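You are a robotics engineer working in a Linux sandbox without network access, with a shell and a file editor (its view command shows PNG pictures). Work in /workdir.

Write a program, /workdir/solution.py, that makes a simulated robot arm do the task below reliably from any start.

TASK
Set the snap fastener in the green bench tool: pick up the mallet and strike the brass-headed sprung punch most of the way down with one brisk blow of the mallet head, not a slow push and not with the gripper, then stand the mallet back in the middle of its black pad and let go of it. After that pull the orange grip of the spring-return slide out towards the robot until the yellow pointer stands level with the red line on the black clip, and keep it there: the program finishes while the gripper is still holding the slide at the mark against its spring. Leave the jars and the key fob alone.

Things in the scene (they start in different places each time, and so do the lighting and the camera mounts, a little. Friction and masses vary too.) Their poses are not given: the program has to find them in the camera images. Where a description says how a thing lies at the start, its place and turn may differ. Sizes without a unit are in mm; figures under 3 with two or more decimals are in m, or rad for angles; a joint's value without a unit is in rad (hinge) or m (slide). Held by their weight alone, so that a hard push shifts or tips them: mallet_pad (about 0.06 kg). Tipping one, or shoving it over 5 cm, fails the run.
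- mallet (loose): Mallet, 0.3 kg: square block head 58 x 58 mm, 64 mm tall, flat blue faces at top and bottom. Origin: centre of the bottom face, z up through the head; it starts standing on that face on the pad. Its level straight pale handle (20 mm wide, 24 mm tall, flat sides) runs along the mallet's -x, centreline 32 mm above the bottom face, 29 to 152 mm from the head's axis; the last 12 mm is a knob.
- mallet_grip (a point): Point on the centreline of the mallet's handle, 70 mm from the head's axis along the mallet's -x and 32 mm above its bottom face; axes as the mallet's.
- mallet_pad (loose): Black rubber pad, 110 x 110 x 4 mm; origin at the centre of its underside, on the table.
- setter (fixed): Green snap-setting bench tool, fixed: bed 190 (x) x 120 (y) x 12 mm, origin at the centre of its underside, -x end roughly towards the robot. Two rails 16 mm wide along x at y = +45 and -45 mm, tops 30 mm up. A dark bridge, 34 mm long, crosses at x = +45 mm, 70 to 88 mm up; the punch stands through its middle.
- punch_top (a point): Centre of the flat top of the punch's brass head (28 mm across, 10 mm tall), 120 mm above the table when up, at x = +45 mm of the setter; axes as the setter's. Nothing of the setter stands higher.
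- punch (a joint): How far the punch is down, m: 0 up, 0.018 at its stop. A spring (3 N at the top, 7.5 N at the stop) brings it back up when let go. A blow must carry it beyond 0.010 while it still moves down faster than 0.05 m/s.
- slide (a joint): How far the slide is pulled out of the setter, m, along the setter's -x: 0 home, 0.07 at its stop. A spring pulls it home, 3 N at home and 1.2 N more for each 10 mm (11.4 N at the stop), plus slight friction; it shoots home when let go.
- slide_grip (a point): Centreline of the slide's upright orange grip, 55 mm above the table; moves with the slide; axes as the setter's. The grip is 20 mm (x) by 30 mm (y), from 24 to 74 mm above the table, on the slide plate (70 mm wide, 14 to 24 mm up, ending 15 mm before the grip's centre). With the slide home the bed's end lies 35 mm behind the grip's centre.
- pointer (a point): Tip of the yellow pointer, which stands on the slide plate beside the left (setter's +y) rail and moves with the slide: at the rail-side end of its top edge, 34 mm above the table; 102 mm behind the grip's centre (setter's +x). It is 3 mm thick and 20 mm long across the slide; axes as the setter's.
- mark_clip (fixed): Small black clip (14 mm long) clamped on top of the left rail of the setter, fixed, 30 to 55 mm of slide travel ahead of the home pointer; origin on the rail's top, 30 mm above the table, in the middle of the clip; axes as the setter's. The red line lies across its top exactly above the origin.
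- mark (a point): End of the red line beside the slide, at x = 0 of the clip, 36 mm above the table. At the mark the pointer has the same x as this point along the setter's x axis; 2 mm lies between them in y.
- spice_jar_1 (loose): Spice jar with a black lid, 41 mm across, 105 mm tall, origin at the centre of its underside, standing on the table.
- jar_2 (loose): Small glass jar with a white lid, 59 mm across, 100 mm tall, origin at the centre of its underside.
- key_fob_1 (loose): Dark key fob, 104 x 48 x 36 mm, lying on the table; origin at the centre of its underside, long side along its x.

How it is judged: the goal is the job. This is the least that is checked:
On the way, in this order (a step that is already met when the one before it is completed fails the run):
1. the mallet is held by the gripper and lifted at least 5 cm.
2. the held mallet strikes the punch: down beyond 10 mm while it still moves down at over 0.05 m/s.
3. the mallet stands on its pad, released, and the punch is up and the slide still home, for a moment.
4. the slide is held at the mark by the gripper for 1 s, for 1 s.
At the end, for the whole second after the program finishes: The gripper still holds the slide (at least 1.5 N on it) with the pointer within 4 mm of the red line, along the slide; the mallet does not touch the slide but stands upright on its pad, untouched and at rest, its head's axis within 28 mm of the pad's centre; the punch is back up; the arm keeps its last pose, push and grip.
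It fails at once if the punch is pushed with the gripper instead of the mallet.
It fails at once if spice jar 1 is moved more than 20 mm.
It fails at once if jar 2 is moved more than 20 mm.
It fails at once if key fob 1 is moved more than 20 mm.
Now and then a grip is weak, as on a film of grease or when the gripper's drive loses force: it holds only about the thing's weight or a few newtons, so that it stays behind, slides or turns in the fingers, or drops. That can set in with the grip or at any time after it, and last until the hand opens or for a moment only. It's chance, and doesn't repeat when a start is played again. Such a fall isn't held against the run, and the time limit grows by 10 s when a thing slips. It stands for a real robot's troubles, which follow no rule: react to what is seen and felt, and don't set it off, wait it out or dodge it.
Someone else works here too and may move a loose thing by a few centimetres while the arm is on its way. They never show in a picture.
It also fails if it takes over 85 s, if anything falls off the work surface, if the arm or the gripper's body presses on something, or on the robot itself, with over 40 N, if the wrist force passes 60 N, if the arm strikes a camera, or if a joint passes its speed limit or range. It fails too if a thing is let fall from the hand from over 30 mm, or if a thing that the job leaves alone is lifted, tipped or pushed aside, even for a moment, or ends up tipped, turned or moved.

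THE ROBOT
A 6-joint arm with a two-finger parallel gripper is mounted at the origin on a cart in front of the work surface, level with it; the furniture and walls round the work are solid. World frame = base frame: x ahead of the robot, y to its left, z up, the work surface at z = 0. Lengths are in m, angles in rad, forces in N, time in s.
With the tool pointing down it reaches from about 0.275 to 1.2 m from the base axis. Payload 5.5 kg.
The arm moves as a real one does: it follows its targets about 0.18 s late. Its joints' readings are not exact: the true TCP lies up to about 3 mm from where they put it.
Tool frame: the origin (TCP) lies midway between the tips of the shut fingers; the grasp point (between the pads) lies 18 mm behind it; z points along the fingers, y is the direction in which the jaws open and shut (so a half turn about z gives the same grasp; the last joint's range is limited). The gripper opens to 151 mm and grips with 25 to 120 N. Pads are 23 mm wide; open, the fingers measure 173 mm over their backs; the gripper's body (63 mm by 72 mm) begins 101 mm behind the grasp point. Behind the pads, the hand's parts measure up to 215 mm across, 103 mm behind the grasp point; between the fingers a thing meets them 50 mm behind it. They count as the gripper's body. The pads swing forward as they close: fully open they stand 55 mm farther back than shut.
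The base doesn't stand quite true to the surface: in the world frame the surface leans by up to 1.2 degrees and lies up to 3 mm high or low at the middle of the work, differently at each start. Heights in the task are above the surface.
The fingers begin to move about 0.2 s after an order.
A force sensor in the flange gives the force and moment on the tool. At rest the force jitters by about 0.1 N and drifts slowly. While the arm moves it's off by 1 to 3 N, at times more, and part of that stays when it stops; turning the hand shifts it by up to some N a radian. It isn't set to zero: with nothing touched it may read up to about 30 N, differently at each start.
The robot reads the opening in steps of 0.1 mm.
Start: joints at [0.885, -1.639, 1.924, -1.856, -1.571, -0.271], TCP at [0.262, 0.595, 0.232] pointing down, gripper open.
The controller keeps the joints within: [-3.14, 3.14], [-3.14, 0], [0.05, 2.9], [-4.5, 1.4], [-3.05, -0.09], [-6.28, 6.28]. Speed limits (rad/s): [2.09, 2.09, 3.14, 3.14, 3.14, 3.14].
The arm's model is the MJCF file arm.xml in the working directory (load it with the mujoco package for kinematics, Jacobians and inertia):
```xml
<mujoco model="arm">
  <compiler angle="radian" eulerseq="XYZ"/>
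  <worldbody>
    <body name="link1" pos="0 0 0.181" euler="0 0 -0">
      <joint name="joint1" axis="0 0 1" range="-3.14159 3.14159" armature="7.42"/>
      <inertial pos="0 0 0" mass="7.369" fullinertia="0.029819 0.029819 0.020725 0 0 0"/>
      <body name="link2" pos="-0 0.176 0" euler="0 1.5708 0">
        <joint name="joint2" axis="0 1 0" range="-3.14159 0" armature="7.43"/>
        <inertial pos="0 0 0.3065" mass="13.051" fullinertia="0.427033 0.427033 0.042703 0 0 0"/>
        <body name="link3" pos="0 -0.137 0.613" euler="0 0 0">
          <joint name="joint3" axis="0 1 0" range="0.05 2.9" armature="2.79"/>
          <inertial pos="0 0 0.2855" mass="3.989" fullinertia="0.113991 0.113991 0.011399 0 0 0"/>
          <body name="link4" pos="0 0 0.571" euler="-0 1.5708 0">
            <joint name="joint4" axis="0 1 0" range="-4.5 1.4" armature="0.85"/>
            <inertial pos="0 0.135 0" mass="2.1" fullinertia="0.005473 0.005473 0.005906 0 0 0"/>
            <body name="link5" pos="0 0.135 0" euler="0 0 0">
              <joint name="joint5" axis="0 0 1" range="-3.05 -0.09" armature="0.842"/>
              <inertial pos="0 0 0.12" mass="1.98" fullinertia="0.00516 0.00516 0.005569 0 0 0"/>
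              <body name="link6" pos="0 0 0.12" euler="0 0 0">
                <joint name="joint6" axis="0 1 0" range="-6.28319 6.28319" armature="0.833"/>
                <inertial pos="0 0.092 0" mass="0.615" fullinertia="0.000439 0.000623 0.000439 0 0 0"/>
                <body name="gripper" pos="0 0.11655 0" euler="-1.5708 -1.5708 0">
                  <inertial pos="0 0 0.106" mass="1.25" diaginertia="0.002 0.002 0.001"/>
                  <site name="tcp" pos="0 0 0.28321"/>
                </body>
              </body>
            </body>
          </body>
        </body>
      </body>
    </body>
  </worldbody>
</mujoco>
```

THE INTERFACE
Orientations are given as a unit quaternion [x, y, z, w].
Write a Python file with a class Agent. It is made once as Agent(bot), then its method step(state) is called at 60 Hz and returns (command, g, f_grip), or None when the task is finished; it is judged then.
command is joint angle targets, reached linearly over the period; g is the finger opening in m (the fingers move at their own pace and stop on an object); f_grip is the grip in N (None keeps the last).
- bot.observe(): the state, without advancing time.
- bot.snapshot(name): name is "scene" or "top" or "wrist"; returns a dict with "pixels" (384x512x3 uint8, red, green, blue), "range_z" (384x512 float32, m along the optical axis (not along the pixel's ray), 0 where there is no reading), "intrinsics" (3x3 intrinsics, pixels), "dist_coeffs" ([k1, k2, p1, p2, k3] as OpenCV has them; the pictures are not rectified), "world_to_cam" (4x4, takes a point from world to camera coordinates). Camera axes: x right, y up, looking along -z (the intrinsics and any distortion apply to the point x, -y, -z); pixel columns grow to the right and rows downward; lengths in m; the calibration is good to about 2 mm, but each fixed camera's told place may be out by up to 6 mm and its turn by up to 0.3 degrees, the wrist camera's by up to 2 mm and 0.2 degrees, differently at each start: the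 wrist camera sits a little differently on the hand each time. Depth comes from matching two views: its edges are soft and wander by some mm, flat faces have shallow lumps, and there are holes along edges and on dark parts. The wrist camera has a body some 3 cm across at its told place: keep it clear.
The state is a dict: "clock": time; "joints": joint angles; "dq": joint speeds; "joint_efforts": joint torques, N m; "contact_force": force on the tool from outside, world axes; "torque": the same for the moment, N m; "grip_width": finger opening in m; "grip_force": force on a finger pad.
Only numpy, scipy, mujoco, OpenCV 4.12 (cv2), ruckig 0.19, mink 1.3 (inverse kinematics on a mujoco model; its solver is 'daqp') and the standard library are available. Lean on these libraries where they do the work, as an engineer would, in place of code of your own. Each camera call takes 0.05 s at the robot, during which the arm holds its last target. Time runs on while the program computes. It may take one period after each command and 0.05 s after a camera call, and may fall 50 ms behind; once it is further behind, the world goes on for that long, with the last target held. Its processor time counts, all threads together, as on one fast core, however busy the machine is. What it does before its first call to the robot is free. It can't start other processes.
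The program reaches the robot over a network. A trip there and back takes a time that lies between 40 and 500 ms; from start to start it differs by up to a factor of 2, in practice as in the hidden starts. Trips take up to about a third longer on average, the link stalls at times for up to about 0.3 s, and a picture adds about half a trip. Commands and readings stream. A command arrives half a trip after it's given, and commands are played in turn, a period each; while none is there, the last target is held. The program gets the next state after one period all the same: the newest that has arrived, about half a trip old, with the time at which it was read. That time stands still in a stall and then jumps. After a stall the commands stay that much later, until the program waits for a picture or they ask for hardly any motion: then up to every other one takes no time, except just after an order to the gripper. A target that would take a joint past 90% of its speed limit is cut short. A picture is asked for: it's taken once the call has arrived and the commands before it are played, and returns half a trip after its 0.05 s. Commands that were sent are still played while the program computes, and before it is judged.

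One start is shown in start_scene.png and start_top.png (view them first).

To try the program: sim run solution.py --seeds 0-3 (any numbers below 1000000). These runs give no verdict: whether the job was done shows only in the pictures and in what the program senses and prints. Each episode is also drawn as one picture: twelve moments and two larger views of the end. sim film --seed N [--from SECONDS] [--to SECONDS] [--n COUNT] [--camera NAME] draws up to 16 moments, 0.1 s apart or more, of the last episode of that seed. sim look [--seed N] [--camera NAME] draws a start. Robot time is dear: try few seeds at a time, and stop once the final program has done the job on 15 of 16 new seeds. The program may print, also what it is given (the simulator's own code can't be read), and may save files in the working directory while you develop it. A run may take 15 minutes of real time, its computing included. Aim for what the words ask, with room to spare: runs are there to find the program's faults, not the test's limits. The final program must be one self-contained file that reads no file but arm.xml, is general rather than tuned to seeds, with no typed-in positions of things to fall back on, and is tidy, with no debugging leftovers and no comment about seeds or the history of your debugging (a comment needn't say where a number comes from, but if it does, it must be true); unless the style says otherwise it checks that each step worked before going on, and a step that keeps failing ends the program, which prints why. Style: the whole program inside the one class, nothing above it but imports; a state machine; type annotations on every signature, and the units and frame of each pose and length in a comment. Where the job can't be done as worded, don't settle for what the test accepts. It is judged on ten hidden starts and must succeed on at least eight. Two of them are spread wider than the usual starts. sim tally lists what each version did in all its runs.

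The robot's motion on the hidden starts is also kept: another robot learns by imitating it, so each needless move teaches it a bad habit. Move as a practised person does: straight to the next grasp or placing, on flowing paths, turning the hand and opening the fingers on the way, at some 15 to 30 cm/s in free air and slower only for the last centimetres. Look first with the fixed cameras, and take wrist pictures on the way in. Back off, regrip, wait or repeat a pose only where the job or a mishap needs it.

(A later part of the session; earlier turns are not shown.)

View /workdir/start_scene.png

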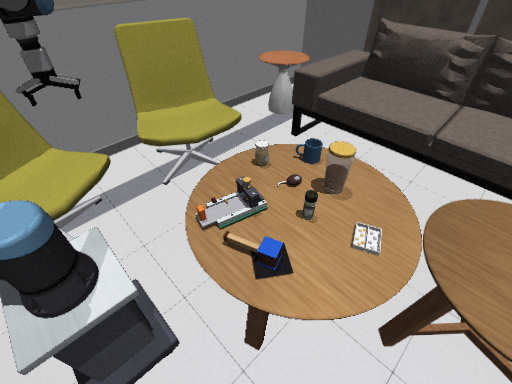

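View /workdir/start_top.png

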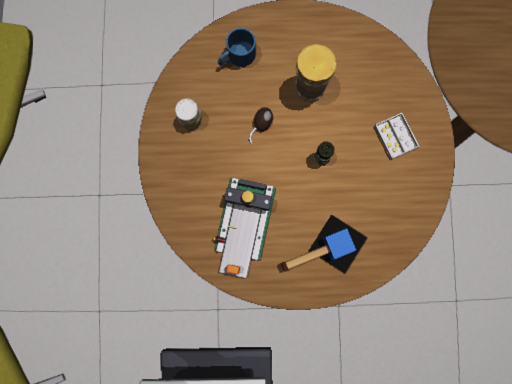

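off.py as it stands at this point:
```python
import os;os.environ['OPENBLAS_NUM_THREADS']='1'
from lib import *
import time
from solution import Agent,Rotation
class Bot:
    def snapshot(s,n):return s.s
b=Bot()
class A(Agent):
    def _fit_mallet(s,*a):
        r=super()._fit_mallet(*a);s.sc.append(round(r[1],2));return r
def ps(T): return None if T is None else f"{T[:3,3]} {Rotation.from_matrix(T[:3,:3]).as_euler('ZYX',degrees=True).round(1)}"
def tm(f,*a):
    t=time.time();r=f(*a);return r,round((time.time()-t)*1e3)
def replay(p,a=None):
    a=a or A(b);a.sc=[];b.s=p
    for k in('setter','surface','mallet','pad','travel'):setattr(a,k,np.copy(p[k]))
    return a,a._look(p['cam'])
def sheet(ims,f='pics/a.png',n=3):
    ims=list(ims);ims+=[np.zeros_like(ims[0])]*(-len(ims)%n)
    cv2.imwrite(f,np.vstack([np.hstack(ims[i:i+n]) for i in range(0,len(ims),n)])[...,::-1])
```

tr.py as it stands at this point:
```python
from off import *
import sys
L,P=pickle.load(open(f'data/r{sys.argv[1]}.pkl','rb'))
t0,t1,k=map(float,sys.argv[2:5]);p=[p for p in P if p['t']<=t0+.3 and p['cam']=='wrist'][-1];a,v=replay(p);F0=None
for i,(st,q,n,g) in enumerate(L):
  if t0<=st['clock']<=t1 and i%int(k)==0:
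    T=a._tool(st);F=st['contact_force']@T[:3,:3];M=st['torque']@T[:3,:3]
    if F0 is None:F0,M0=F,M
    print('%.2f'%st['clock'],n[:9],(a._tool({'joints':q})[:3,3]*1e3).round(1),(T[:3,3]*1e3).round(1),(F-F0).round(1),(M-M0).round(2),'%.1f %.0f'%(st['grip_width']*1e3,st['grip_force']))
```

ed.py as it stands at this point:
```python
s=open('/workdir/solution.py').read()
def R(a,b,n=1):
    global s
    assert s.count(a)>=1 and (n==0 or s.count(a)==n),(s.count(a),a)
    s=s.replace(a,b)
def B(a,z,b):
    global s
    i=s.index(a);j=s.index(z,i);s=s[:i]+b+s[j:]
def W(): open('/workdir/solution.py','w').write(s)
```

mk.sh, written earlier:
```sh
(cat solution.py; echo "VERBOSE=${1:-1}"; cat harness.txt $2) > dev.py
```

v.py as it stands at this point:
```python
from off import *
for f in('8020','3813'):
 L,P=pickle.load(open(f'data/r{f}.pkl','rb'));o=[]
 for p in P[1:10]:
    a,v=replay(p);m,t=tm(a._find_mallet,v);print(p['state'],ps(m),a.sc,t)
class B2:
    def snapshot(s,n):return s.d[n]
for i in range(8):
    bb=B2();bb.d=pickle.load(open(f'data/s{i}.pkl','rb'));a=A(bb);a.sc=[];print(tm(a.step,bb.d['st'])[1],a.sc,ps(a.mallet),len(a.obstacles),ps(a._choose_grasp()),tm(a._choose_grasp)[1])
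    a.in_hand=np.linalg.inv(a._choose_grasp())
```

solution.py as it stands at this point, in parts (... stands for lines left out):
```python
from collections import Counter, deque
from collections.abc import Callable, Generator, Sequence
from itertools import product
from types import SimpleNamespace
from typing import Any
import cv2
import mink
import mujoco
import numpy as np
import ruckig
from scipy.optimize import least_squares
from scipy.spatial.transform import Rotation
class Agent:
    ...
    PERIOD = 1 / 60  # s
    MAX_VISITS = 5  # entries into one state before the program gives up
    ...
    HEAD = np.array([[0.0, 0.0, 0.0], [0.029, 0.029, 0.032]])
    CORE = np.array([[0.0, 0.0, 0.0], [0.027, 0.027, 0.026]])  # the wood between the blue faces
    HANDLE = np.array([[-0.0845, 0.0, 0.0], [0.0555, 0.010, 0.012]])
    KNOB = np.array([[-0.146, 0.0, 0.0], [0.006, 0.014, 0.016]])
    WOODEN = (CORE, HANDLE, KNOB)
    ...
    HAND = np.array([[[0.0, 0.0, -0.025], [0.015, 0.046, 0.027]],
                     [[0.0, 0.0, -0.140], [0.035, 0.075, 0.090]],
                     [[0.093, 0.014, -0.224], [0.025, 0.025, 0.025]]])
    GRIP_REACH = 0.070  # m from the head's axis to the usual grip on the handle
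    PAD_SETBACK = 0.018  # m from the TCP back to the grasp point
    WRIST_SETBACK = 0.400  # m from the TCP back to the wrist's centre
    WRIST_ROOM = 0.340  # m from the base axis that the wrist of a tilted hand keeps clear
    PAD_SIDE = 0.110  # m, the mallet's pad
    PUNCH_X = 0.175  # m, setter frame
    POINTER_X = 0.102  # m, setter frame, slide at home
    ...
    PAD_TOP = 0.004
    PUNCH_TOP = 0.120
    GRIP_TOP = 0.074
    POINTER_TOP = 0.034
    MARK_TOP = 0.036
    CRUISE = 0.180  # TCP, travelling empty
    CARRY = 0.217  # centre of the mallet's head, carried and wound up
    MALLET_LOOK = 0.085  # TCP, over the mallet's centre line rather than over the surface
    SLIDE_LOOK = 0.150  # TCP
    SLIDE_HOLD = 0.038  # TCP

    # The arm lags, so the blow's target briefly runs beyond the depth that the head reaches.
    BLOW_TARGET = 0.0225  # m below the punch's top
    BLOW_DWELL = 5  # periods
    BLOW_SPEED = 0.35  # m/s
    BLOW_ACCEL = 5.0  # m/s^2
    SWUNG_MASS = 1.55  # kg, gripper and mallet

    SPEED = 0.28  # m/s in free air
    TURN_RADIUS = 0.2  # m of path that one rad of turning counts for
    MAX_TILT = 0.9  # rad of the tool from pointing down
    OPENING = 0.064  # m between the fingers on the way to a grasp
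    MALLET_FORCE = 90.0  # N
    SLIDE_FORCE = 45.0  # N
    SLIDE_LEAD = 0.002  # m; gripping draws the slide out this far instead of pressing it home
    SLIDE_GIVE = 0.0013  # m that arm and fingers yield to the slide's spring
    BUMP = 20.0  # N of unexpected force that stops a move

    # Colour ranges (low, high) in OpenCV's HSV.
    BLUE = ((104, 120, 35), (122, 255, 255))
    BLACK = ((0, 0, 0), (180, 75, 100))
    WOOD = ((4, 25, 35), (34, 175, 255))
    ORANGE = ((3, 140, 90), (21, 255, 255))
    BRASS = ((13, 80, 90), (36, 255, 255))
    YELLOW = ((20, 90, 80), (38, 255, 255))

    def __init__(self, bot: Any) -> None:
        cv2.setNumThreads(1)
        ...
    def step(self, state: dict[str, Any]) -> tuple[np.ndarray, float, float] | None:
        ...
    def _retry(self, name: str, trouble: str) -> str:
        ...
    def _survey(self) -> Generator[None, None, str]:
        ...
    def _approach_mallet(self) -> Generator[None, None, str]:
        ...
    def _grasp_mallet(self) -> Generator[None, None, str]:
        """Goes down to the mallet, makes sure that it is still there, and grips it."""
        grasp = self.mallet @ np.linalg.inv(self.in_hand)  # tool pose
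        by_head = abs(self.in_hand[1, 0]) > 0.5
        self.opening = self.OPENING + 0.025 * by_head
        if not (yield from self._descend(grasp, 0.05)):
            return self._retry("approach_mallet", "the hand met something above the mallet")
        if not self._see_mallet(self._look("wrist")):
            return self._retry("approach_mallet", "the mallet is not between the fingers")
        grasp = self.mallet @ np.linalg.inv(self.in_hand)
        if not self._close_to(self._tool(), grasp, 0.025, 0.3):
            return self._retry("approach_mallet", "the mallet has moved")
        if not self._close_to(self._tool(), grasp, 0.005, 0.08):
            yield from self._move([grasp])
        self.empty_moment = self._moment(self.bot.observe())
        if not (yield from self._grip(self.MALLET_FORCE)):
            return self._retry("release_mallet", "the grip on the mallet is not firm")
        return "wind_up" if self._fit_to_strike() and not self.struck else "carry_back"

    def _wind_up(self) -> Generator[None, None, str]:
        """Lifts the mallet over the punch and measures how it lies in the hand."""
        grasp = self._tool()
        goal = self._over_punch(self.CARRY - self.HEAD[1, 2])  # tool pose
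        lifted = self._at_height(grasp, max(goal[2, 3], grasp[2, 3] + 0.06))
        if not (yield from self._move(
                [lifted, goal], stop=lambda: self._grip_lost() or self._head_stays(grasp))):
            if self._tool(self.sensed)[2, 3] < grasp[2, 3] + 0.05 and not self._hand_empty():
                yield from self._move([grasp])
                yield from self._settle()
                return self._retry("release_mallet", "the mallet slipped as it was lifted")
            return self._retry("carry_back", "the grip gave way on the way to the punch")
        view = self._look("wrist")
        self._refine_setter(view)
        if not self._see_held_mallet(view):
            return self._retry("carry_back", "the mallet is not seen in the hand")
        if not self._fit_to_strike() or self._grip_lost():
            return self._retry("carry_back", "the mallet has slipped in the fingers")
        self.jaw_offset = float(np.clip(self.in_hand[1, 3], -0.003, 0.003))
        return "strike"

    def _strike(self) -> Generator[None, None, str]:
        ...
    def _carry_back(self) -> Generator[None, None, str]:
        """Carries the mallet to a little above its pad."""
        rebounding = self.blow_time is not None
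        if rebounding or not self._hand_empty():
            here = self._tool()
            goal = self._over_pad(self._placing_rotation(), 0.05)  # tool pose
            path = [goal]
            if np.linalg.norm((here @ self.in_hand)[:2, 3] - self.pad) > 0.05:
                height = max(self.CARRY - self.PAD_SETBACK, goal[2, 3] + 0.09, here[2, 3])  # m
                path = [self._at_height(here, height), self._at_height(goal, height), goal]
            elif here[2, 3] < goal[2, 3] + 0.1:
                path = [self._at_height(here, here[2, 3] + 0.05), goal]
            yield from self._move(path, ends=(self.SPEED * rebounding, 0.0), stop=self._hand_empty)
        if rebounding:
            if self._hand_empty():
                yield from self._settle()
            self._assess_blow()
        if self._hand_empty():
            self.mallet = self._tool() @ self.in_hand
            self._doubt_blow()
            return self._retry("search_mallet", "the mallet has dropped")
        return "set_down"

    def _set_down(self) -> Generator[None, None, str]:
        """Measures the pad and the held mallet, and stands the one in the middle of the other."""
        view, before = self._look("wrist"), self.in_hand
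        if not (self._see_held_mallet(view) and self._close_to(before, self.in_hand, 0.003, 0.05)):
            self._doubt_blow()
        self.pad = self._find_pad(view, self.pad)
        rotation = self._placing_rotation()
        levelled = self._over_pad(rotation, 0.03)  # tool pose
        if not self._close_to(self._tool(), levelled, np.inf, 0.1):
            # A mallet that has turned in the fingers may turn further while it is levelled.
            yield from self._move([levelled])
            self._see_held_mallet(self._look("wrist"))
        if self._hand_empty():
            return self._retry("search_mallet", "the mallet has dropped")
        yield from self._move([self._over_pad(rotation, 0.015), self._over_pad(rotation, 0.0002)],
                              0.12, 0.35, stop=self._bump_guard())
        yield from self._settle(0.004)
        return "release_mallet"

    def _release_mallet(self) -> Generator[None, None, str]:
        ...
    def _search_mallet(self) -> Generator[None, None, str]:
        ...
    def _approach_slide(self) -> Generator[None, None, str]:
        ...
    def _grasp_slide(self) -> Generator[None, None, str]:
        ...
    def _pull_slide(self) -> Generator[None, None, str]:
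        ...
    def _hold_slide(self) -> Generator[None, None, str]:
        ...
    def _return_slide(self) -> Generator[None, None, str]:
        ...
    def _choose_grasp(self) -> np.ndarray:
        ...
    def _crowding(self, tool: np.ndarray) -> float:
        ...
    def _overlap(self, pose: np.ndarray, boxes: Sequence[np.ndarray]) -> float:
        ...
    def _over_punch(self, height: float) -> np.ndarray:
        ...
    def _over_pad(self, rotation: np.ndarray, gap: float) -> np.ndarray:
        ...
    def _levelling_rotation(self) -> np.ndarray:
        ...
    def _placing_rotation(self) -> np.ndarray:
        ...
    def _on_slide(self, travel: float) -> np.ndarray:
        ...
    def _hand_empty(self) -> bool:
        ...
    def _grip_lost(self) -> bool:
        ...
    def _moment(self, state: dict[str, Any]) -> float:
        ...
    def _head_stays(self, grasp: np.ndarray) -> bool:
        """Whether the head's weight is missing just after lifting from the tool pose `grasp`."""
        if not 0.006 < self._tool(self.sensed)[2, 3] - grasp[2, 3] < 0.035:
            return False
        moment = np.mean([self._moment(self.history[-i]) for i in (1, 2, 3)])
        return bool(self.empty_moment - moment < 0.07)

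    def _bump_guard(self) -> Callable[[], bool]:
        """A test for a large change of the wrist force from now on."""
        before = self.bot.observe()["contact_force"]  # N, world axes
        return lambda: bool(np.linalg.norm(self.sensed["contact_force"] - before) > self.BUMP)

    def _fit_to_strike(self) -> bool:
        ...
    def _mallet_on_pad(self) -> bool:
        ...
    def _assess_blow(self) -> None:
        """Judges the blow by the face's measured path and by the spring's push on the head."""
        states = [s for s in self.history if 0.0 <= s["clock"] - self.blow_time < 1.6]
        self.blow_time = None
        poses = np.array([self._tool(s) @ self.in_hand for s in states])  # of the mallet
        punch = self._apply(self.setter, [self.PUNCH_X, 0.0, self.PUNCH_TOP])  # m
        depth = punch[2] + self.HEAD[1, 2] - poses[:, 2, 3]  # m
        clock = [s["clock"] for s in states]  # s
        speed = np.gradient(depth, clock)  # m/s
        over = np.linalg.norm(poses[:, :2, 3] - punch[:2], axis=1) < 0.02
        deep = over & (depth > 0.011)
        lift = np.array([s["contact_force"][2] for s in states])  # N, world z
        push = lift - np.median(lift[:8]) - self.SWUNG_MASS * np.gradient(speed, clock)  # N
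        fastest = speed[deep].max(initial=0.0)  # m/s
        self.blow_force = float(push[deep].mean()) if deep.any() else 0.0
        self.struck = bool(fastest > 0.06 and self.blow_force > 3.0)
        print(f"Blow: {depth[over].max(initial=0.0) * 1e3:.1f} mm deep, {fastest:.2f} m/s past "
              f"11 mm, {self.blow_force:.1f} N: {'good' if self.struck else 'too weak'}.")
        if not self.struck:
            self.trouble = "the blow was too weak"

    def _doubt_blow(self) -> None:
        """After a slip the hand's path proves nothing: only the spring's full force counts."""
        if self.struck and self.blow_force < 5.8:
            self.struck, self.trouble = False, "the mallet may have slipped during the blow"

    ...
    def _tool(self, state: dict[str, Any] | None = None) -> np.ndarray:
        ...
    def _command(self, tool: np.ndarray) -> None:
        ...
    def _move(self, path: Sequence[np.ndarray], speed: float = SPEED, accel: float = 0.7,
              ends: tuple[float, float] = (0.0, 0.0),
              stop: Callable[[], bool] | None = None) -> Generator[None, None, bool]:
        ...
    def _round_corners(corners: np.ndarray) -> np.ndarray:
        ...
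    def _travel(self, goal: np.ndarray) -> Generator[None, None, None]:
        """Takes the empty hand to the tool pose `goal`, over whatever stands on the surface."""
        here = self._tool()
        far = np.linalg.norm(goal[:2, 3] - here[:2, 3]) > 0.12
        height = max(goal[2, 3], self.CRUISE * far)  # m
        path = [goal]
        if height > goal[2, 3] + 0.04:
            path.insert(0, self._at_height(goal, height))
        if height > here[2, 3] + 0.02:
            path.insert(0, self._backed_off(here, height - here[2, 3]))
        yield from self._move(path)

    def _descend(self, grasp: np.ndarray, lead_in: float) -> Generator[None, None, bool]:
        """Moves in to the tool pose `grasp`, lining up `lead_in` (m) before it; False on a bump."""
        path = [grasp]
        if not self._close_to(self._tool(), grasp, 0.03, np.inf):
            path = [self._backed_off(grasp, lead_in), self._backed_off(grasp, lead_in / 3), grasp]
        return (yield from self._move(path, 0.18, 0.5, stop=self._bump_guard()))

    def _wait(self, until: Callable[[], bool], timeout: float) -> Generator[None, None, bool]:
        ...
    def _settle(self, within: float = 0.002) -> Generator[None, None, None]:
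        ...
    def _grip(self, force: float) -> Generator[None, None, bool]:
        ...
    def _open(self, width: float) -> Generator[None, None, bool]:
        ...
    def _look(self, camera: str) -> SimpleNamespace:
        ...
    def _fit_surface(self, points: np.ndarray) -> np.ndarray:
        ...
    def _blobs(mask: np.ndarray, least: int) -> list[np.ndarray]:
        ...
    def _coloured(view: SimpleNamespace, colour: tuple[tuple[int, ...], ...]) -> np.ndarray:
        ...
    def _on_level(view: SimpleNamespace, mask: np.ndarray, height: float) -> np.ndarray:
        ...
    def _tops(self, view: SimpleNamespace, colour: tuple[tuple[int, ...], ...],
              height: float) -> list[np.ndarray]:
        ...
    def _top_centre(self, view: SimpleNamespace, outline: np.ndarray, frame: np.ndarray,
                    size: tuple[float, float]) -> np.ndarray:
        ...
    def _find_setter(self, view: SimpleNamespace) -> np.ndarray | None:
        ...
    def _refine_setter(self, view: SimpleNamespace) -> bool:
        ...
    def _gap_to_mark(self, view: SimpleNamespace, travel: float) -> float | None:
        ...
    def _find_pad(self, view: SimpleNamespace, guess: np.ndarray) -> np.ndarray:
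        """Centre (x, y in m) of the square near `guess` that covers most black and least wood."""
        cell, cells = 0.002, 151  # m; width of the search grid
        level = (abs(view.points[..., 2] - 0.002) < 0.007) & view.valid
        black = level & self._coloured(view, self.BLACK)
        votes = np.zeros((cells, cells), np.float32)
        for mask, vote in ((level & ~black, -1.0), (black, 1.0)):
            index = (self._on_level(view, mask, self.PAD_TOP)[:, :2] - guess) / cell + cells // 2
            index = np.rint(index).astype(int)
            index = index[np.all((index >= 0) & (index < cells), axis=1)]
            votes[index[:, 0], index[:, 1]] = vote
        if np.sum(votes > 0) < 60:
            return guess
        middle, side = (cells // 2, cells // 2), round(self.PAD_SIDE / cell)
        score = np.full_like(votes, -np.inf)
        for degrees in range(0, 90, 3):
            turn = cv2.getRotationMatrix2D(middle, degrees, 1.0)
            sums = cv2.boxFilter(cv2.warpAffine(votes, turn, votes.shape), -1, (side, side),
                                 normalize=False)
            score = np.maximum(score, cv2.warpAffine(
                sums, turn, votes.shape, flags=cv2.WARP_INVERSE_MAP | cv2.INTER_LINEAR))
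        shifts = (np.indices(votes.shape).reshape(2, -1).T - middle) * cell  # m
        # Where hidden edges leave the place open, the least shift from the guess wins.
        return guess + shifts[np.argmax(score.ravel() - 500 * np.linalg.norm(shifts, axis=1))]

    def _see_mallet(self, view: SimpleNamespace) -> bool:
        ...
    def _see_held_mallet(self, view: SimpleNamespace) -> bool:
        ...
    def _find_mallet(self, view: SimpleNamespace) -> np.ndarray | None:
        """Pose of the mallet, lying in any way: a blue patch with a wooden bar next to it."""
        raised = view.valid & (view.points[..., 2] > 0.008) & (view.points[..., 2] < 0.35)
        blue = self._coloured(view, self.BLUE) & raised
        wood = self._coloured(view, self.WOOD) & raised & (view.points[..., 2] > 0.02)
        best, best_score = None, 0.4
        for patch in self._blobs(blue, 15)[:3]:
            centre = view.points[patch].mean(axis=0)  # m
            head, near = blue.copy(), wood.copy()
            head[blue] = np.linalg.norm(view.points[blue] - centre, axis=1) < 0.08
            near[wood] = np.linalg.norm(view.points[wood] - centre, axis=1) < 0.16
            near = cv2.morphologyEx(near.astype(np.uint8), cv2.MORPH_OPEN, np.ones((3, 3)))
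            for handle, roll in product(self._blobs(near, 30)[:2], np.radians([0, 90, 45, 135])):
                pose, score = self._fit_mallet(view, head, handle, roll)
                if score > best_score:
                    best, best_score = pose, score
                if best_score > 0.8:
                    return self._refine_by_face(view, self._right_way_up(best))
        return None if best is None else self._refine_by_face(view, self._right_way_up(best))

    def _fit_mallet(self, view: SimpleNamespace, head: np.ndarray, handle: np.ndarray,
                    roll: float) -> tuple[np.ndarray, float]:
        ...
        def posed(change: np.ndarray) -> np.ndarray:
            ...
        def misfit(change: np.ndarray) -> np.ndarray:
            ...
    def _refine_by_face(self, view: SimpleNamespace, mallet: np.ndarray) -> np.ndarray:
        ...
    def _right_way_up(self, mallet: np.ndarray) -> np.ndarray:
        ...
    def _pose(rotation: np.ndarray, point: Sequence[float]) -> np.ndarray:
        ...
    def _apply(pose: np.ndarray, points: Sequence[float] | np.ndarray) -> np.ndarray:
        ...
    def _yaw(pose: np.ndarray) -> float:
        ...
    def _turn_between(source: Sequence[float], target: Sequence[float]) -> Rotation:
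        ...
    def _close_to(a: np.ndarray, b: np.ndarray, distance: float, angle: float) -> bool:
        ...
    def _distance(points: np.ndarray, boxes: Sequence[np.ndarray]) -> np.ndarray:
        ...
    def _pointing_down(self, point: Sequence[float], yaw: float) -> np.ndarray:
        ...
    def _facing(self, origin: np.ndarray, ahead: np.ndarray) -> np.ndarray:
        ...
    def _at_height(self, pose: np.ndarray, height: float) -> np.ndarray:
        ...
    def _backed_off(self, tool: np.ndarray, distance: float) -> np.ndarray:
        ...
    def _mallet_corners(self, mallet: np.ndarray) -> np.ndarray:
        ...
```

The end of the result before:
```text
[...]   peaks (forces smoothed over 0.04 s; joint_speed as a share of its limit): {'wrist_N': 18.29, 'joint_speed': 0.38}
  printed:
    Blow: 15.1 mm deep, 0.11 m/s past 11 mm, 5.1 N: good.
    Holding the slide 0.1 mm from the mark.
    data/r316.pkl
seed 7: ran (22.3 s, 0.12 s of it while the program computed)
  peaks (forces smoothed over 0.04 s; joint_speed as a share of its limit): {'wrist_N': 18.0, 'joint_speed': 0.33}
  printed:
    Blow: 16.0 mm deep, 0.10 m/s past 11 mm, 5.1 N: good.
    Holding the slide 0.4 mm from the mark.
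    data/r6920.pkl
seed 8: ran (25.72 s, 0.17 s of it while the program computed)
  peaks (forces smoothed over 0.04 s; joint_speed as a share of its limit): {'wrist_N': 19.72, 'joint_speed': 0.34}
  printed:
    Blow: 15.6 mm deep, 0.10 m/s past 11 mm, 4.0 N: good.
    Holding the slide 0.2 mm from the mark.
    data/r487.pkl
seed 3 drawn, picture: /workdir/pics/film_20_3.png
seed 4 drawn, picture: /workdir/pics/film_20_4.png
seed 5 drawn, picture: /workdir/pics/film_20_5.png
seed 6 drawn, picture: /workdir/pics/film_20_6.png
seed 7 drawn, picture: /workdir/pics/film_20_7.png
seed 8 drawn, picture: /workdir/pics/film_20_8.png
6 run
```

```bash
cd /workdir; cat > v.py <<'E'
from off import *
L,P=pickle.load(open('data/r7215.pkl','rb'));o=[]
for p in P[2:10]:
    a,v=replay(p);m,t=tm(a._find_mallet,v);print(p['state'],ps(m),a.sc,t)
    r=v.valid&(v.points[...,2]>.02)
    o+=[p['pixels'],np.dstack([a._coloured(v,a.WOOD)&r,a._coloured(v,a.BLACK),a._coloured(v,a.BLUE)&r]).astype('u1')*255]
    print(v.hsv[190,228],v.hsv[260,228],v.hsv[100,228])
sheet(o[:8],n=4)
for f in '3993 7215 6236 316 6920 487'.split():
    L,P=pickle.load(open(f'data/r{f}.pkl','rb'))
    print(f,[(round(l[0]['clock'],1),l[2]) for i,l in enumerate(L) if l[2]!=L[i-1][2]])
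    p=[p for p in P if p['state']=='_wind_up'][-1];a,v=replay(p);m=a._find_mallet(v)
    mount=np.linalg.inv(P[0]['world_to_cam']@a.surface@a._tool(L[0][0]));H=mount@np.linalg.inv(v.pose)@m
    S=list({l[0]['clock']:l[0] for l in L if 0<=l[0]['clock']-p['t']<1.6}.values());t=np.array([s['clock'] for s in S])
    d=.152-np.array([(a._tool(s)@H)[2,3] for s in S]);F=np.array([s['contact_force'][2] for s in S]);sp=np.gradient(d,t);ac=np.gradient(sp,t);F0=np.median(F[:8])
    k=d>-.012;free=d<-.004
    print(' F first',(F[:14]-F0).round(1),'fit',np.linalg.lstsq(np.c_[ac,sp,sp*0+1][free],F[free]-F0,rcond=None)[0]);print(' d',(d[k]*1e3).round(1));print(' F',(F-F0)[k].round(1));print(' a',ac[k].round(1))
E
python v.py; python tr.py 3993 6.8 9.3 4
```

View /workdir/pics/a.png

```text
_approach_mallet [ 0.5798 -0.3475  0.0361] [-58.5  -0.3  -0. ] [0.96] 25
[ 16 105 223] [ 15 125 188] [105 167 252]
_grasp_mallet None [-0.45, -0.36, -0.6, -0.59, -0.36, -0.38, -0.36, -0.36, -0.48, -0.44, -0.53, -0.54, -0.28, -0.31, -0.33, -0.31, -0.37, -0.37, -0.53, -0.56, -0.34, -0.35, -0.34, -0.33] 419
[ 15  95 178] [ 15 106 178] [104 156 255]
_approach_mallet [ 0.5798 -0.3476  0.0361] [-58.6  -0.1   0. ] [0.96] 23
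[ 16 101 162] [ 16 104 228] [105 162 253]
_grasp_mallet None [-0.29, -0.52, -0.52, -0.53, -0.35, -0.4, -0.34, -0.38, -0.48, -0.35, -0.57, -0.57, -0.34, -0.36, -0.36, -0.38, -0.4, -0.37, -0.59, -0.58, -0.34, -0.33, -0.34, -0.32] 456
[ 15  96 178] [ 16 105 180] [103 155 255]
_approach_mallet [ 0.5785 -0.346   0.036 ] [-59.1  -0.2   0. ] [0.96] 20
[ 16 105 161] [ 16 104 226] [105 166 253]
_grasp_mallet [ 0.5797 -0.3445  0.0361] [-59.1  -0.4  -0.1] [0.86] 28
[ 14  97 177] [ 16 105 180] [104 159 255]
_wind_up [ 0.6266 -0.0521  0.2149] [-59.2   0.   -0.1] [0.86] 29
[ 15  98 148] [ 16 107 148] [107 175 249]
_set_down [ 0.5794 -0.3498  0.0975] [-59.2   0.2   0.1] [0.82] 25
[ 15  98 166] [ 16 109 161] [105 166 253]
3993 [(0.0, '_approach_mallet'), (4.8, '_grasp_mallet'), (7.0, '_wind_up'), (8.8, '_release_mallet'), (9.2, '_grasp_mallet'), (10.5, '_wind_up'), (12.8, '_strike'), (13.6, '_carry_back'), (15.5, '_set_down'), (16.8, '_release_mallet'), (17.2, '_approach_slide'), (20.9, '_grasp_slide'), (21.6, '_pull_slide'), (22.7, '_hold_slide')]
 F first [-0.1 -0.1 -0.   0.1  0.1  0.3  0.  -0.1  0.3  0.3  1.1  1.8  2.4  2.9] fit [2.2739 1.852  0.1368]
 d [-5.7 -1.7  2.   5.2  7.8 10.1 12.  13.5 14.2 15.3 16.  16.  15.7 14.7 13.   9.7  8.4  4.2  1.1 -2.2 -5.6 -7.3]
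 F [-2.6 -4.2 -1.1 -0.7  0.3  0.5  2.2  3.4  3.6  3.1  2.9  2.1  1.6  0.7  0.6  2.7  3.   2.4  0.8 -0.8 -1.4 -1.4]
 a [-1.2 -1.5 -1.7 -1.7 -1.5 -1.4 -1.1 -1.1 -1.2 -1.6 -1.9 -2.1 -2.1 -2.  -1.7 -1.2 -1.  -0.7 -0.6 -0.4 -0.4 -0.3]
7215 [(0.0, '_approach_mallet'), (4.9, '_grasp_mallet'), (6.5, '_approach_mallet'), (8.0, '_grasp_mallet'), (9.3, '_approach_mallet'), (10.9, '_grasp_mallet'), (13.3, '_wind_up'), (15.3, '_strike'), (16.2, '_carry_back'), (17.9, '_set_down'), (19.3, '_release_mallet'), (19.8, '_search_mallet'), (21.6, '_approach_slide'), (25.1, '_grasp_slide'), (25.9, '_pull_slide'), (26.9, '_hold_slide')]
 F first [-0.3  0.1 -0.1  0.   0.1 -0.3 -0.   0.2  0.1 -0.1  0.2  0.4  0.5  1.1] fit [ 1.8514  1.2325 -0.169 ]
 d [-8.  -3.7  0.2  3.7  6.6  7.8 10.1 12.7 13.3 14.4 15.1 14.9 14.  12.5 11.5  8.   5.3  3.9  0.8 -2.4 -5.7 -9.1]
 F [-2.9 -4.  -2.9  0.2  0.2  0.4  1.8  2.2  2.1  2.1  1.2  0.3 -0.1  0.6  0.3  1.7  0.8  0.4  0.6 -1.3 -2.  -1.3]
 a [-1.2 -1.5 -1.7 -1.8 -1.6 -1.5 -1.6 -1.3 -1.3 -1.6 -2.1 -2.2 -2.2 -1.9 -1.7 -1.1 -0.8 -0.7 -0.6 -0.5 -0.3 -0.2]
6236 [(0.0, '_approach_mallet'), (4.9, '_grasp_mallet'), (7.3, '_wind_up'), (9.2, '_strike'), (10.0, '_carry_back'), (11.5, '_set_down'), (12.9, '_release_mallet'), (13.3, '_approach_slide'), (16.8, '_grasp_slide'), (17.5, '_pull_slide'), (18.7, '_hold_slide')]
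 F first [-0.   0.  -0.2  0.  -0.  -0.1  0.2  0.1  0.4  0.6  0.5  0.4  1.2  1.4] fit [ 2.4317  1.4827 -0.0042]
 d [-11.8  -9.4  -2.9   0.9   2.7   5.7   9.5  11.5  13.1  13.8  15.4  15.7  15.8  15.1  14.5  12.   10.9   8.4   4.2   2.7   1.1  -5.5  -9.  -10.8]
 F [-2.  -2.5 -3.  -1.3  0.6  0.8  2.6  3.5  3.2  3.3  2.1  2.   0.7  0.4  0.7  0.4  1.   0.9  0.1  0.1 -0.7 -2.3 -0.9 -0.1]
 a [-0.8 -1.  -1.5 -1.7 -1.8 -1.8 -1.4 -1.3 -1.3 -1.3 -1.7 -1.9 -2.1 -2.1 -2.1 -1.6 -1.4 -1.1 -0.7 -0.5 -0.5 -0.4 -0.3 -0.2]
316 [(0.0, '_approach_mallet'), (4.8, '_grasp_mallet'), (7.4, '_wind_up'), (9.2, '_strike'), (10.0, '_carry_back'), (11.4, '_set_down'), (12.9, '_release_mallet'), (13.3, '_approach_slide'), (17.2, '_grasp_slide'), (18.0, '_pull_slide'), (18.9, '_hold_slide')]
 F first [-0.1 -0.1 -0.  -0.2  0.   0.   0.2  0.4  0.4  0.4  0.5  0.7  0.6  1.7] fit [2.1897 2.4369 0.0413]
 d [-11.4  -6.9  -2.7   1.1   2.8   7.2   9.5  11.5  13.1  14.1  14.9  15.1  15.1  14.   13.3  11.5   8.    5.3   3.9  -0.8  -4.1  -5.7 -11. ]
 F [-0.7 -2.5 -3.1 -1.4 -0.   1.4  2.   2.9  3.2  3.6  3.1  2.7  1.8  1.3  1.2  0.9  1.8  1.4  1.4  0.2 -1.8 -1.1 -0.6]
 a [-0.7 -1.1 -1.4 -1.7 -1.8 -1.6 -1.4 -1.5 -1.5 -1.4 -1.7 -1.9 -2.1 -2.1 -2.  -1.6 -1.1 -0.8 -0.7 -0.5 -0.4 -0.4 -0.2]
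6920 [(0.0, '_approach_mallet'), (4.7, '_grasp_mallet'), (6.9, '_wind_up'), (9.0, '_strike'), (9.8, '_carry_back'), (11.4, '_set_down'), (13.1, '_release_mallet'), (13.5, '_approach_slide'), (16.9, '_grasp_slide'), (17.6, '_pull_slide'), (18.6, '_hold_slide')]
 F first [-0.2  0.4 -0.1 -0.2  0.  -0.   0.3  0.1  0.3  0.   0.6  1.3  2.4  4. ] fit [2.3267 2.3894 0.4086]
 d [-11.   -6.6  -2.4   1.3   4.6   7.4   8.6  10.7  12.5  14.6  15.2  15.9  16.   15.6  14.6  13.9   9.7   8.4   5.7   4.2  -2.2  -5.5  -7.2]
 F [-2.2 -2.2 -3.1 -2.3  0.5  1.6  2.3  3.2  3.8  3.2  3.   2.7  2.1  1.5  1.4  1.2  1.9  2.2  1.2  0.8 -1.9 -2.  -1. ]
 a [-0.8 -1.1 -1.4 -1.7 -1.8 -1.6 -1.3 -1.2 -1.2 -1.4 -1.6 -1.9 -2.  -2.1 -2.  -1.9 -1.3 -1.1 -0.8 -0.7 -0.4 -0.3 -0.3]
487 [(0.0, '_approach_mallet'), (5.1, '_grasp_mallet'), (7.9, '_wind_up'), (10.5, '_strike'), (11.5, '_carry_back'), (13.8, '_set_down'), (15.2, '_release_mallet'), (15.7, '_approach_slide'), (20.0, '_grasp_slide'), (20.7, '_pull_slide'), (21.7, '_hold_slide')]
 F first [-0.4 -0.6  0.1 -0.1 -0.   0.1  0.   0.2  0.4  0.3  0.  -0.1 -0.2 -0.1] fit [ 2.2024  0.6244 -0.0198]
 d [ -8.3  -0.1   3.4   7.6   9.9  11.8  12.7  14.6  15.6  15.6  14.9  12.8  11.8   5.6   2.8   1.3  -1.7  -4.9  -8.2 -11.5]
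 F [-2.7 -3.4  0.9  0.7  1.7  3.3  2.7  2.5  1.   0.6 -0.2  0.4 -0.   2.1  0.8  0.8 -1.1 -0.9 -0.1 -0.3]
 a [-1.  -1.5 -1.7 -1.5 -1.3 -1.3 -1.4 -1.6 -2.1 -2.2 -2.2 -1.7 -1.5 -0.8 -0.6 -0.5 -0.4 -0.4 -0.3 -0.1]
6.84 _grasp_ma [ 468.6 -318.5   18.1] [ 468.6 -318.5   18.2] [0. 0. 0.] [0. 0. 0.] 32.3 0
6.91 _grasp_ma [ 468.6 -318.5   18.1] [ 468.6 -318.5   18.1] [ 0.   0.1 -0.2] [-0. -0.  0.] 21.7 0
6.97 _grasp_ma [ 468.6 -318.5   18.1] [ 468.3 -318.5   18.3] [-12.4  -0.1 -19.4] [ 0.2  -4.17 -0.02] 16.1 90
7.04 _wind_up [ 468.6 -318.5   18.6] [ 468.4 -318.5   18.4] [-11.3   0.6 -16.8] [ 0.1  -3.95 -0.  ] 16.0 90
7.10 _wind_up [ 468.6 -318.5   21.3] [ 468.4 -318.5   18.4] [-11.3   0.4 -16.5] [ 0.08 -3.87  0.  ] 16.0 90
7.17 _wind_up [ 468.6 -318.5   27.1] [ 468.4 -318.5   18.4] [-10.9   0.5 -16.3] [ 0.08 -3.83  0.  ] 16.0 90
7.23 _wind_up [ 468.6 -318.5   36.1] [ 468.4 -318.5   18.5] [ -8.1   0.7 -12.8] [ 0.   -2.89  0.01] 16.0 90
7.30 _wind_up [ 468.6 -318.5   48.1] [ 468.5 -318.6   19.1] [0.7 0.5 3.3] [-0.04  0.01  0.  ] 15.8 91
7.32 _wind_up [ 468.6 -318.4   63.3] [ 468.5 -318.5   19.4] [-0.3  0.5  4. ] [ 0.   -0.16  0.01] 15.8 91
7.43 _wind_up [ 469.  -317.6   81.1] [ 468.2 -318.1   25.4] [-0.1  0.2  4.6] [-0.01 -0.22  0.  ] 15.8 91
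7.51 _wind_up [ 470.2 -315.4   99.6] [ 468.4 -318.3   31.5] [ 1.  -0.   3.2] [-0.01 -0.05  0.  ] 15.8 91
7.58 _wind_up [ 471.9 -312.5  114. ] [ 468.3 -318.2   36.7] [0.7 0.3 4.9] [-0.01 -0.15  0.  ] 15.8 91
7.64 _wind_up [ 472.3 -311.8  116.8] [ 468.2 -318.1   44.8] [-0.   0.4  5.1] [-0.02 -0.17  0.  ] 15.8 91
7.70 _wind_up [ 472.2 -311.8  116.4] [ 468.3 -318.    55. ] [0.4 0.9 4.8] [-0.05 -0.16  0.01] 15.8 91
7.78 _wind_up [ 472.1 -312.   113.7] [ 469.  -317.4   71.5] [0.4 1.9 4.4] [-0.12 -0.14  0.01] 15.8 91
7.83 _wind_up [ 471.9 -312.4  107.9] [ 470.  -316.4   85.5] [1.1 0.8 2.2] [-0.04 -0.13 -0.  ] 15.8 91
7.91 _wind_up [ 471.6 -313.    99. ] [ 471.4 -314.8  100.5] [0.1 0.5 0.2] [ 0.05 -0.09  0.  ] 15.8 91
7.97 _wind_up [ 471.1 -313.8   86.9] [ 472.  -313.8  107.5] [ 0.1 -0.2  0.8] [ 0.06 -0.13 -0.  ] 15.8 91
8.04 _wind_up [ 470.6 -314.8   72.2] [ 472.2 -313.   111. ] [-0.  -0.   0.9] [ 0.04 -0.14 -0.  ] 15.8 91
8.10 _wind_up [ 470.  -315.9   56.7] [ 472.2 -312.8  110.2] [0.2 0.1 1.5] [ 0.04 -0.15  0.  ] 15.8 91
8.17 _wind_up [ 469.5 -316.8   42.8] [ 472.  -313.   105.8] [0.4 0.4 1.9] [ 0.03 -0.14  0.  ] 15.8 91
8.24 _wind_up [ 469.1 -317.5   32.1] [ 471.7 -313.4   96.7] [-0.1  0.2  1.6] [ 0.03 -0.14  0.01] 15.8 91
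8.30 _wind_up [ 468.8 -318.1   24.4] [ 471.4 -314.2   87.2] [-0.4  0.5  0.5] [ 0.   -0.12  0.01] 15.8 91
8.37 _wind_up [ 468.6 -318.4   19.8] [ 471.  -315.    74.3] [0.1 0.7 1.9] [ 0.   -0.13 -0.  ] 15.8 91
8.44 _wind_up [ 468.6 -318.5   18.2] [ 470.3 -315.9   59. ] [0.1 0.  3.1] [-0.01 -0.15  0.  ] 15.8 91
8.51 _wind_up [ 468.6 -318.5   18.1] [ 469.7 -316.6   46.6] [0.7 0.2 4. ] [-0.02 -0.14  0.  ] 15.8 91
8.57 _wind_up [ 468.6 -318.5   18.1] [ 469.2 -317.    37.4] [ 0.6 -0.6  4.5] [-0.02 -0.14 -0.  ] 15.8 91
8.63 _wind_up [ 468.6 -318.5   18.1] [ 468.8 -317.5   29.4] [-0.2  0.2  4.3] [-0.04 -0.12  0.01] 15.8 91
8.71 _wind_up [ 468.6 -318.5   18.1] [ 468.5 -317.7   23.5] [ 0.  -0.   3.9] [-0.02 -0.15  0.01] 15.8 91
8.78 _wind_up [ 468.6 -318.5   18.1] [ 468.3 -317.9   20.7] [-0.4 -0.1  3.7] [-0.02 -0.15  0.01] 15.8 91
8.83 _release_ [ 468.6 -318.5   18.1] [ 468.3 -318.    19.4] [-0.2  0.3  2.9] [-0.02 -0.14 -0.  ] 15.8 91
8.91 _release_ [ 468.6 -318.5   18.1] [ 468.2 -318.1   18.7] [-12.   -0.9 -14.6] [ 0.57 -4.18 -0.11] 15.8 94
8.97 _release_ [ 468.6 -318.5   18.1] [ 468.2 -318.2   18.5] [-14.9  -1.5 -19.8] [ 0.76 -5.22 -0.16] 15.8 95
9.04 _release_ [ 468.6 -318.5   18.1] [ 468.3 -318.2   18.5] [-16.   -1.7 -21.3] [ 0.82 -5.59 -0.18] 15.8 95
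9.11 _release_ [ 468.6 -318.5   18.1] [ 468.3 -318.2   18.5] [-17.1  -2.  -22.1] [ 0.86 -5.87 -0.19] 15.8 95
9.18 _release_ [ 468.6 -318.5   18.1] [ 468.6 -318.4   18.4] [-0.3  0.2  0.7] [-0.02 -0.03 -0.  ] 22.2 0
```

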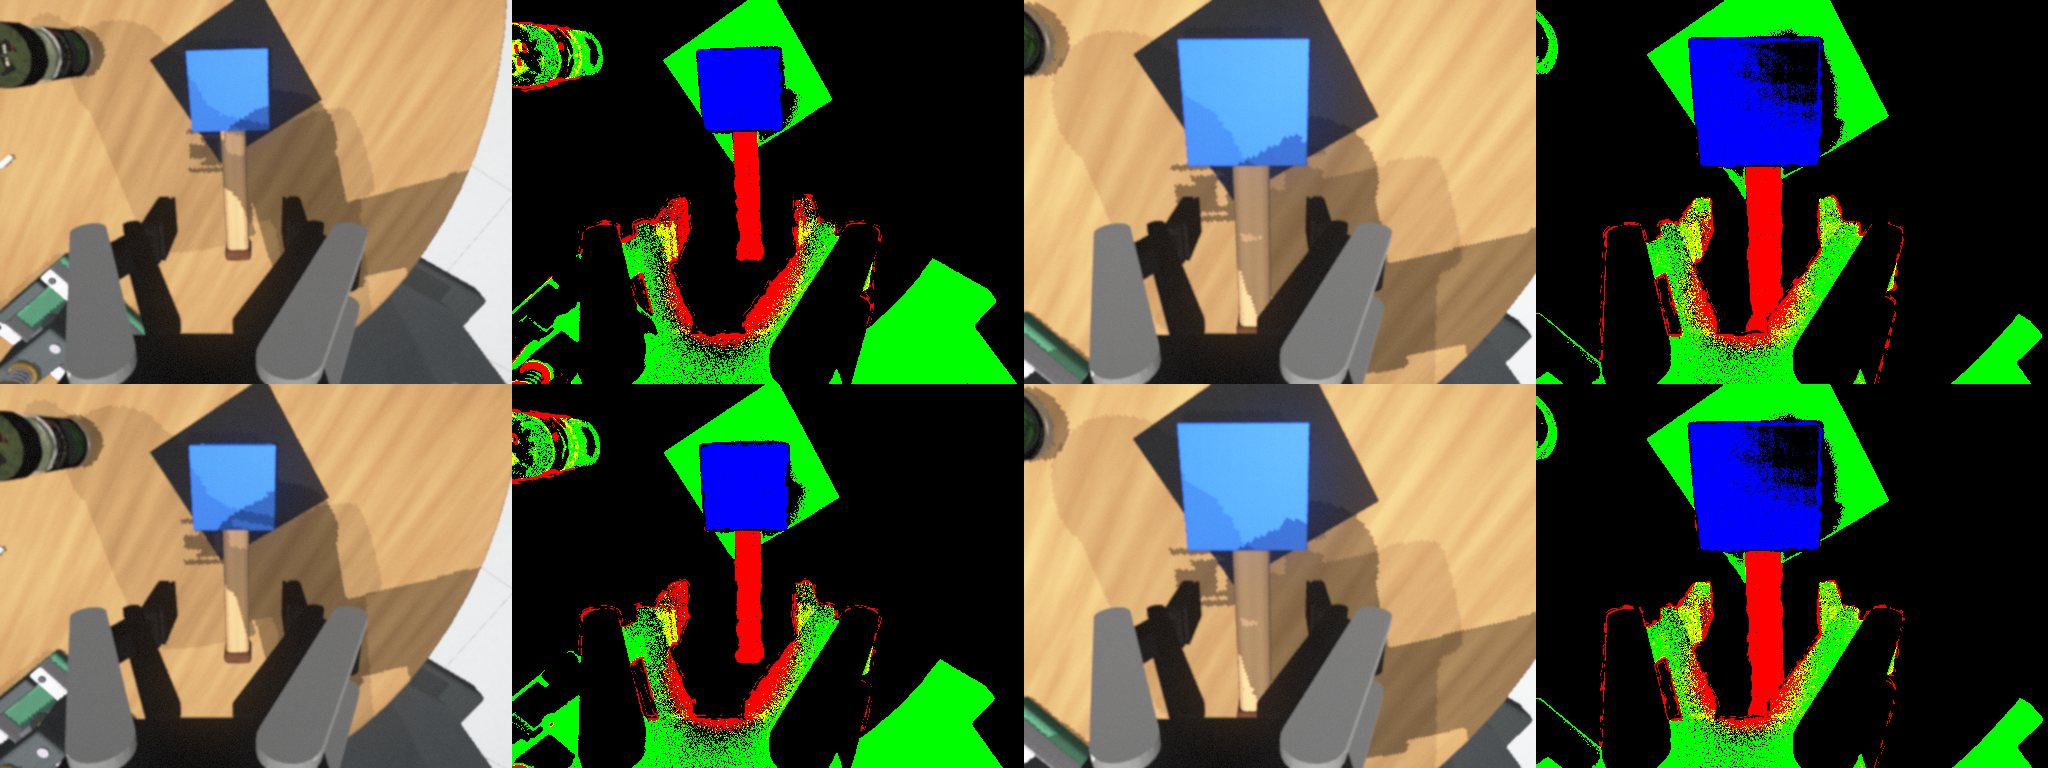

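```bash
cd /workdir; python - <<'E'
from ed import *
R('BLUE = ((104, 120, 35)','BLUE = ((94, 120, 35)')
R('WOOD = ((4, 25, 35), (34, 175, 255))','WOOD = ((5, 25, 70), (34, 175, 255))')
R('''        best, best_score = None, 0.4
        for patch in self._blobs(blue, 15)[:3]:
''','''        steps = cv2.morphologyEx(view.depth, cv2.MORPH_DILATE, np.ones((3, 3))) - view.depth  # m
        wood &= steps < 0.02 * view.depth
        patches = [patch for patch in self._blobs(blue, 15)
                   if np.linalg.norm(view.points[patch].std(axis=0)) < 0.04]
        best, best_score = None, 0.4
        for patch in patches[:3]:
''')
R('''        votes = np.zeros(''','''        wood = level & ~black & (view.hsv[..., 0] <= self.WOOD[1][0])
        votes = np.zeros(''');R('(level & ~black, -1.0)','(wood, -1.0)')
R('SWUNG_MASS = 1.55  # kg, gripper and mallet','SWUNG_MASS = 2.2  # kg, gripper and mallet as the force sensor feels them')
R('self.blow_force < 5.8','self.blow_force < 5.5');R('self.blow_force > 3.0','self.blow_force > 2.5')
B('''            if self._tool(self.sensed)[2, 3] < grasp[2, 3] + 0.05''','''            return self._retry("carry_back", "the grip gave''','''            self._see_held_mallet(self._look("wrist"))
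''')
B('''        if not 0.006 < self._tool(self.sensed)''','''    def _bump_guard''','''        if not 0.02 < self._tool(self.sensed)[2, 3] - grasp[2, 3] < 0.04:
            return False
        moments = [self._moment(state) for state in list(self.history)[-15:]
                   if self._tool(state)[2, 3] - grasp[2, 3] > 0.003]  # N m
        return bool(len(moments) > 5 and self.empty_moment - np.median(moments) < 0.06)

''')
R('''        self.empty_moment = self._moment(self.bot.observe())
        if not (yield from self._grip(self.MALLET_FORCE)):
            return self._retry("release_mallet", "the grip on the mallet is not firm")
''','''        if not (yield from self._grip(self.MALLET_FORCE)):
            return self._retry("release_mallet", "the grip on the mallet is not firm")
        apart = [s for s in self.history if s["grip_width"] > self.sensed["grip_width"] + 0.02]
        self.empty_moment = np.median([self._moment(s) for s in apart[-12:] or [self.sensed]])
''')
B('''            path = [goal]
            if np.linalg.norm((here @ self.in_hand)''','''        if rebounding:
            if self._hand_empty''','''            held = here @ self.in_hand  # pose of the mallet
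            gap = self._mallet_corners(held)[:, 2].min()  # m above the surface
            path = [goal]
            if np.linalg.norm(held[:2, 3] - self.pad) > 0.08:
                clear = self.CARRY - self.HEAD[1, 2]  # m
                path = [self._at_height(here, here[2, 3] + max(clear - gap, 0.0)),
                        self._over_pad(goal[:3, :3], clear), goal]
            elif gap < 0.03:
                path = [self._at_height(here, here[2, 3] + 0.07), goal]
            bumped = self._bump_guard()
            if not (yield from self._move(path, ends=(self.SPEED * rebounding, 0.0),
                                          stop=lambda: self._hand_empty() or bumped())):
                yield from (self._settle() if self._hand_empty() else self._back_off())
''')
R('''            if self._hand_empty():
                yield from self._settle()
            self._assess''','''            self._assess''')
R('''        return (yield from self._move(path, 0.18, 0.5, stop=self._bump_guard()))
''','''        arrived = yield from self._move(path, 0.18, 0.5, stop=self._bump_guard())
        if not arrived:
            yield from self._back_off()
        return arrived

    def _back_off(self) -> Generator[None, None, None]:
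        """After a bump, quickly takes the targets back to just above where the arm is."""
        tool = self._tool(self.sensed)
        yield from self._move([self._at_height(tool, tool[2, 3] + 0.02)], 0.4, 4.0)
''')
W()
E
cat > all.py <<'E'
from off import *
import glob,sys
for f in sorted(glob.glob('data/r*.pkl')):
 L,P=pickle.load(open(f,'rb'));o=[]
 for p in P[1:]:
    if 'slide' in p['state']:continue
    a,v=replay(p);m,t=tm(a._find_mallet,v);o.append(f"{max(a.sc,default=-9)}/{len(a.sc)}")
 print(f,*o[:14])
for i in range(8):
  d=pickle.load(open(f'data/s{i}.pkl','rb'))
  for n in('top','scene'):
    a=A(b);a.sc=[];b.s=d[n];v=a._look(n);a._find_mallet(v);print(f"{max(a.sc,default=-9)}/{len(a.sc)}",end=' ')
E
python all.py
cat > f_press.txt <<'E'
    def _strike(s):
        yield from s._move([s._over_punch(.124)],.1);yield from s._settle(.0005)
        for i in range(20): yield
        F0=s.sensed['contact_force'][2];t=s.sensed['clock']
        yield from s._move([s._over_punch(.0995)],.006,stop=lambda:s.sensed['contact_force'][2]-F0>9)
        for i in range(25): yield
        print([(round(152-1e3*float((s._tool(h)@s.in_hand)[2,3]),1),round(float(h['contact_force'][2]-F0),1)) for h in s.history if h['clock']>t][::5])
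        yield from s._move([s._over_punch(.15)],.1)
        s._see_held_mallet(s._look('wrist'));print(ps(s.in_hand))
        return 'done'
E
sh mk.sh 1 f_press.txt; sim run dev.py --seeds 4
```

```text
data/r316.pkl 0.88/1 0.96/1 0.96/1 0.96/1 0.97/1 0.97/1
data/r3813.pkl 0.86/1 0.96/1 0.99/1 0.98/1 0.99/1 0.95/1 0.96/1 0.96/1 0.95/1 0.97/1 0.97/1 0.97/1 0.97/1 0.97/1
data/r3993.pkl 0.87/1 0.97/1 0.95/1 0.98/1 0.97/1 0.95/1 0.98/1 0.97/1
data/r4207.pkl 0.87/1 0.97/1 0.95/1 0.95/1 0.97/1 0.97/1
data/r487.pkl 0.78/4 0.94/1 0.96/1 0.98/1 0.97/1 0.97/1
data/r6236.pkl 0.89/1 0.93/1 0.96/1 0.96/1 0.97/1 0.94/1
data/r6920.pkl 0.93/1 0.96/1 0.95/1 0.97/1 0.98/1 0.95/1
data/r7215.pkl 0.81/1 0.98/1 0.96/1 0.93/1 0.97/1 0.95/1 0.96/1 0.97/1 0.97/1 0.94/1 0.91/1
data/r8020.pkl 0.89/1 0.97/1 0.97/1 0.98/1 0.97/1 0.97/1
0.94/1 0.94/1 0.89/1 0.94/1 0.91/1 0.94/1 0.89/1 0.95/1 0.74/4 0.95/1 0.86/1 0.97/1 0.68/4 1.0/1 0.93/1 0.99/1 seed 4: ran (18.34 s, 0.2 s of it while the program computed)
  peaks (forces smoothed over 0.04 s; joint_speed as a share of its limit): {'wrist_N': 15.52, 'joint_speed': 0.29}
  printed:
      0.0 _approach_mallet M [ 569. -343.   34.] [-59.4   2.1  15. ] H [0. 0. 0.] [0. 0. 0.] pad [ 571. -347.] S [453.4  22.5] tr 0.0
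      4.9 _grasp_mallet M [ 579.9 -347.3   36.1] [-58.4   0.    0. ] H [ 70.   0. -18.] [   0.    0. -180.] pad [ 579. -351.] S [461.4  18.5] tr 0.0
      7.4 _wind_up M [ 581.6 -345.3   36.1] [-58.9   0.    0. ] H [ 70.   0. -18.] [   0.    0. -180.] pad [ 579. -351.] S [461.4  18.5] tr 0.0
      9.5 _strike M [625.4 -51.6 214.9] [-58.5   0.1  -0.2] H [ 70.2  -0.6 -17. ] [  0.1   0.1 179.9] pad [ 579. -351.] S [462.3  18.4] tr 0.0
    [(-3.7, 0.1), (-3.7, 0.2), (-3.7, 0.0), (-3.6, 0.3), (-3.5, 0.0), (-3.1, 0.0), (-2.7, 0.0), (-2.2, 0.4), (-1.7, -0.1), (-1.2, -0.0), (-0.8, -0.0), (-0.3, 0.5), (0.1, 2.6), (0.5, 2.2), (1.0, 2.6), (1.4, 2.4), (2.0, 2.8), (2.4, 3.2), (3.0, 3.1), (3.4, 3.3), (3.9, 3.7), (4.4, 3.4), (4.9, 3.4), (5.5, 4.0), (5.9, 4.3), (6.5, 4.4), (7.0, 4.3), (7.5, 4.2), (8.0, 4.3), (8.4, 4.3), (8.9, 4.3), (9.4, 4.6), (9.9, 4.9), (10.4, 4.7), (10.9, 5.1), (11.4, 5.0), (11.9, 5.3), (12.4, 5.3), (12.9, 5.6), (13.3, 6.0), (13.8, 5.7), (14.3, 6.0), (14.8, 6.1), (15.3, 5.9), (15.8, 6.1), (16.3, 6.0), (16.8, 6.1), (17.2, 6.5), (17.7, 6.4), (18.2, 7.1), (18.6, 9.8), (18.9, 12.6), (19.1, 15.3), (19.2, 16.8), (19.3, 17.3)]
    [ 70.2  -0.7 -17. ] [  0.1   0.1 179.9]
    data/r7215.pkl
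seed 4 drawn, picture: /workdir/pics/film_21_4.png
1 run
```

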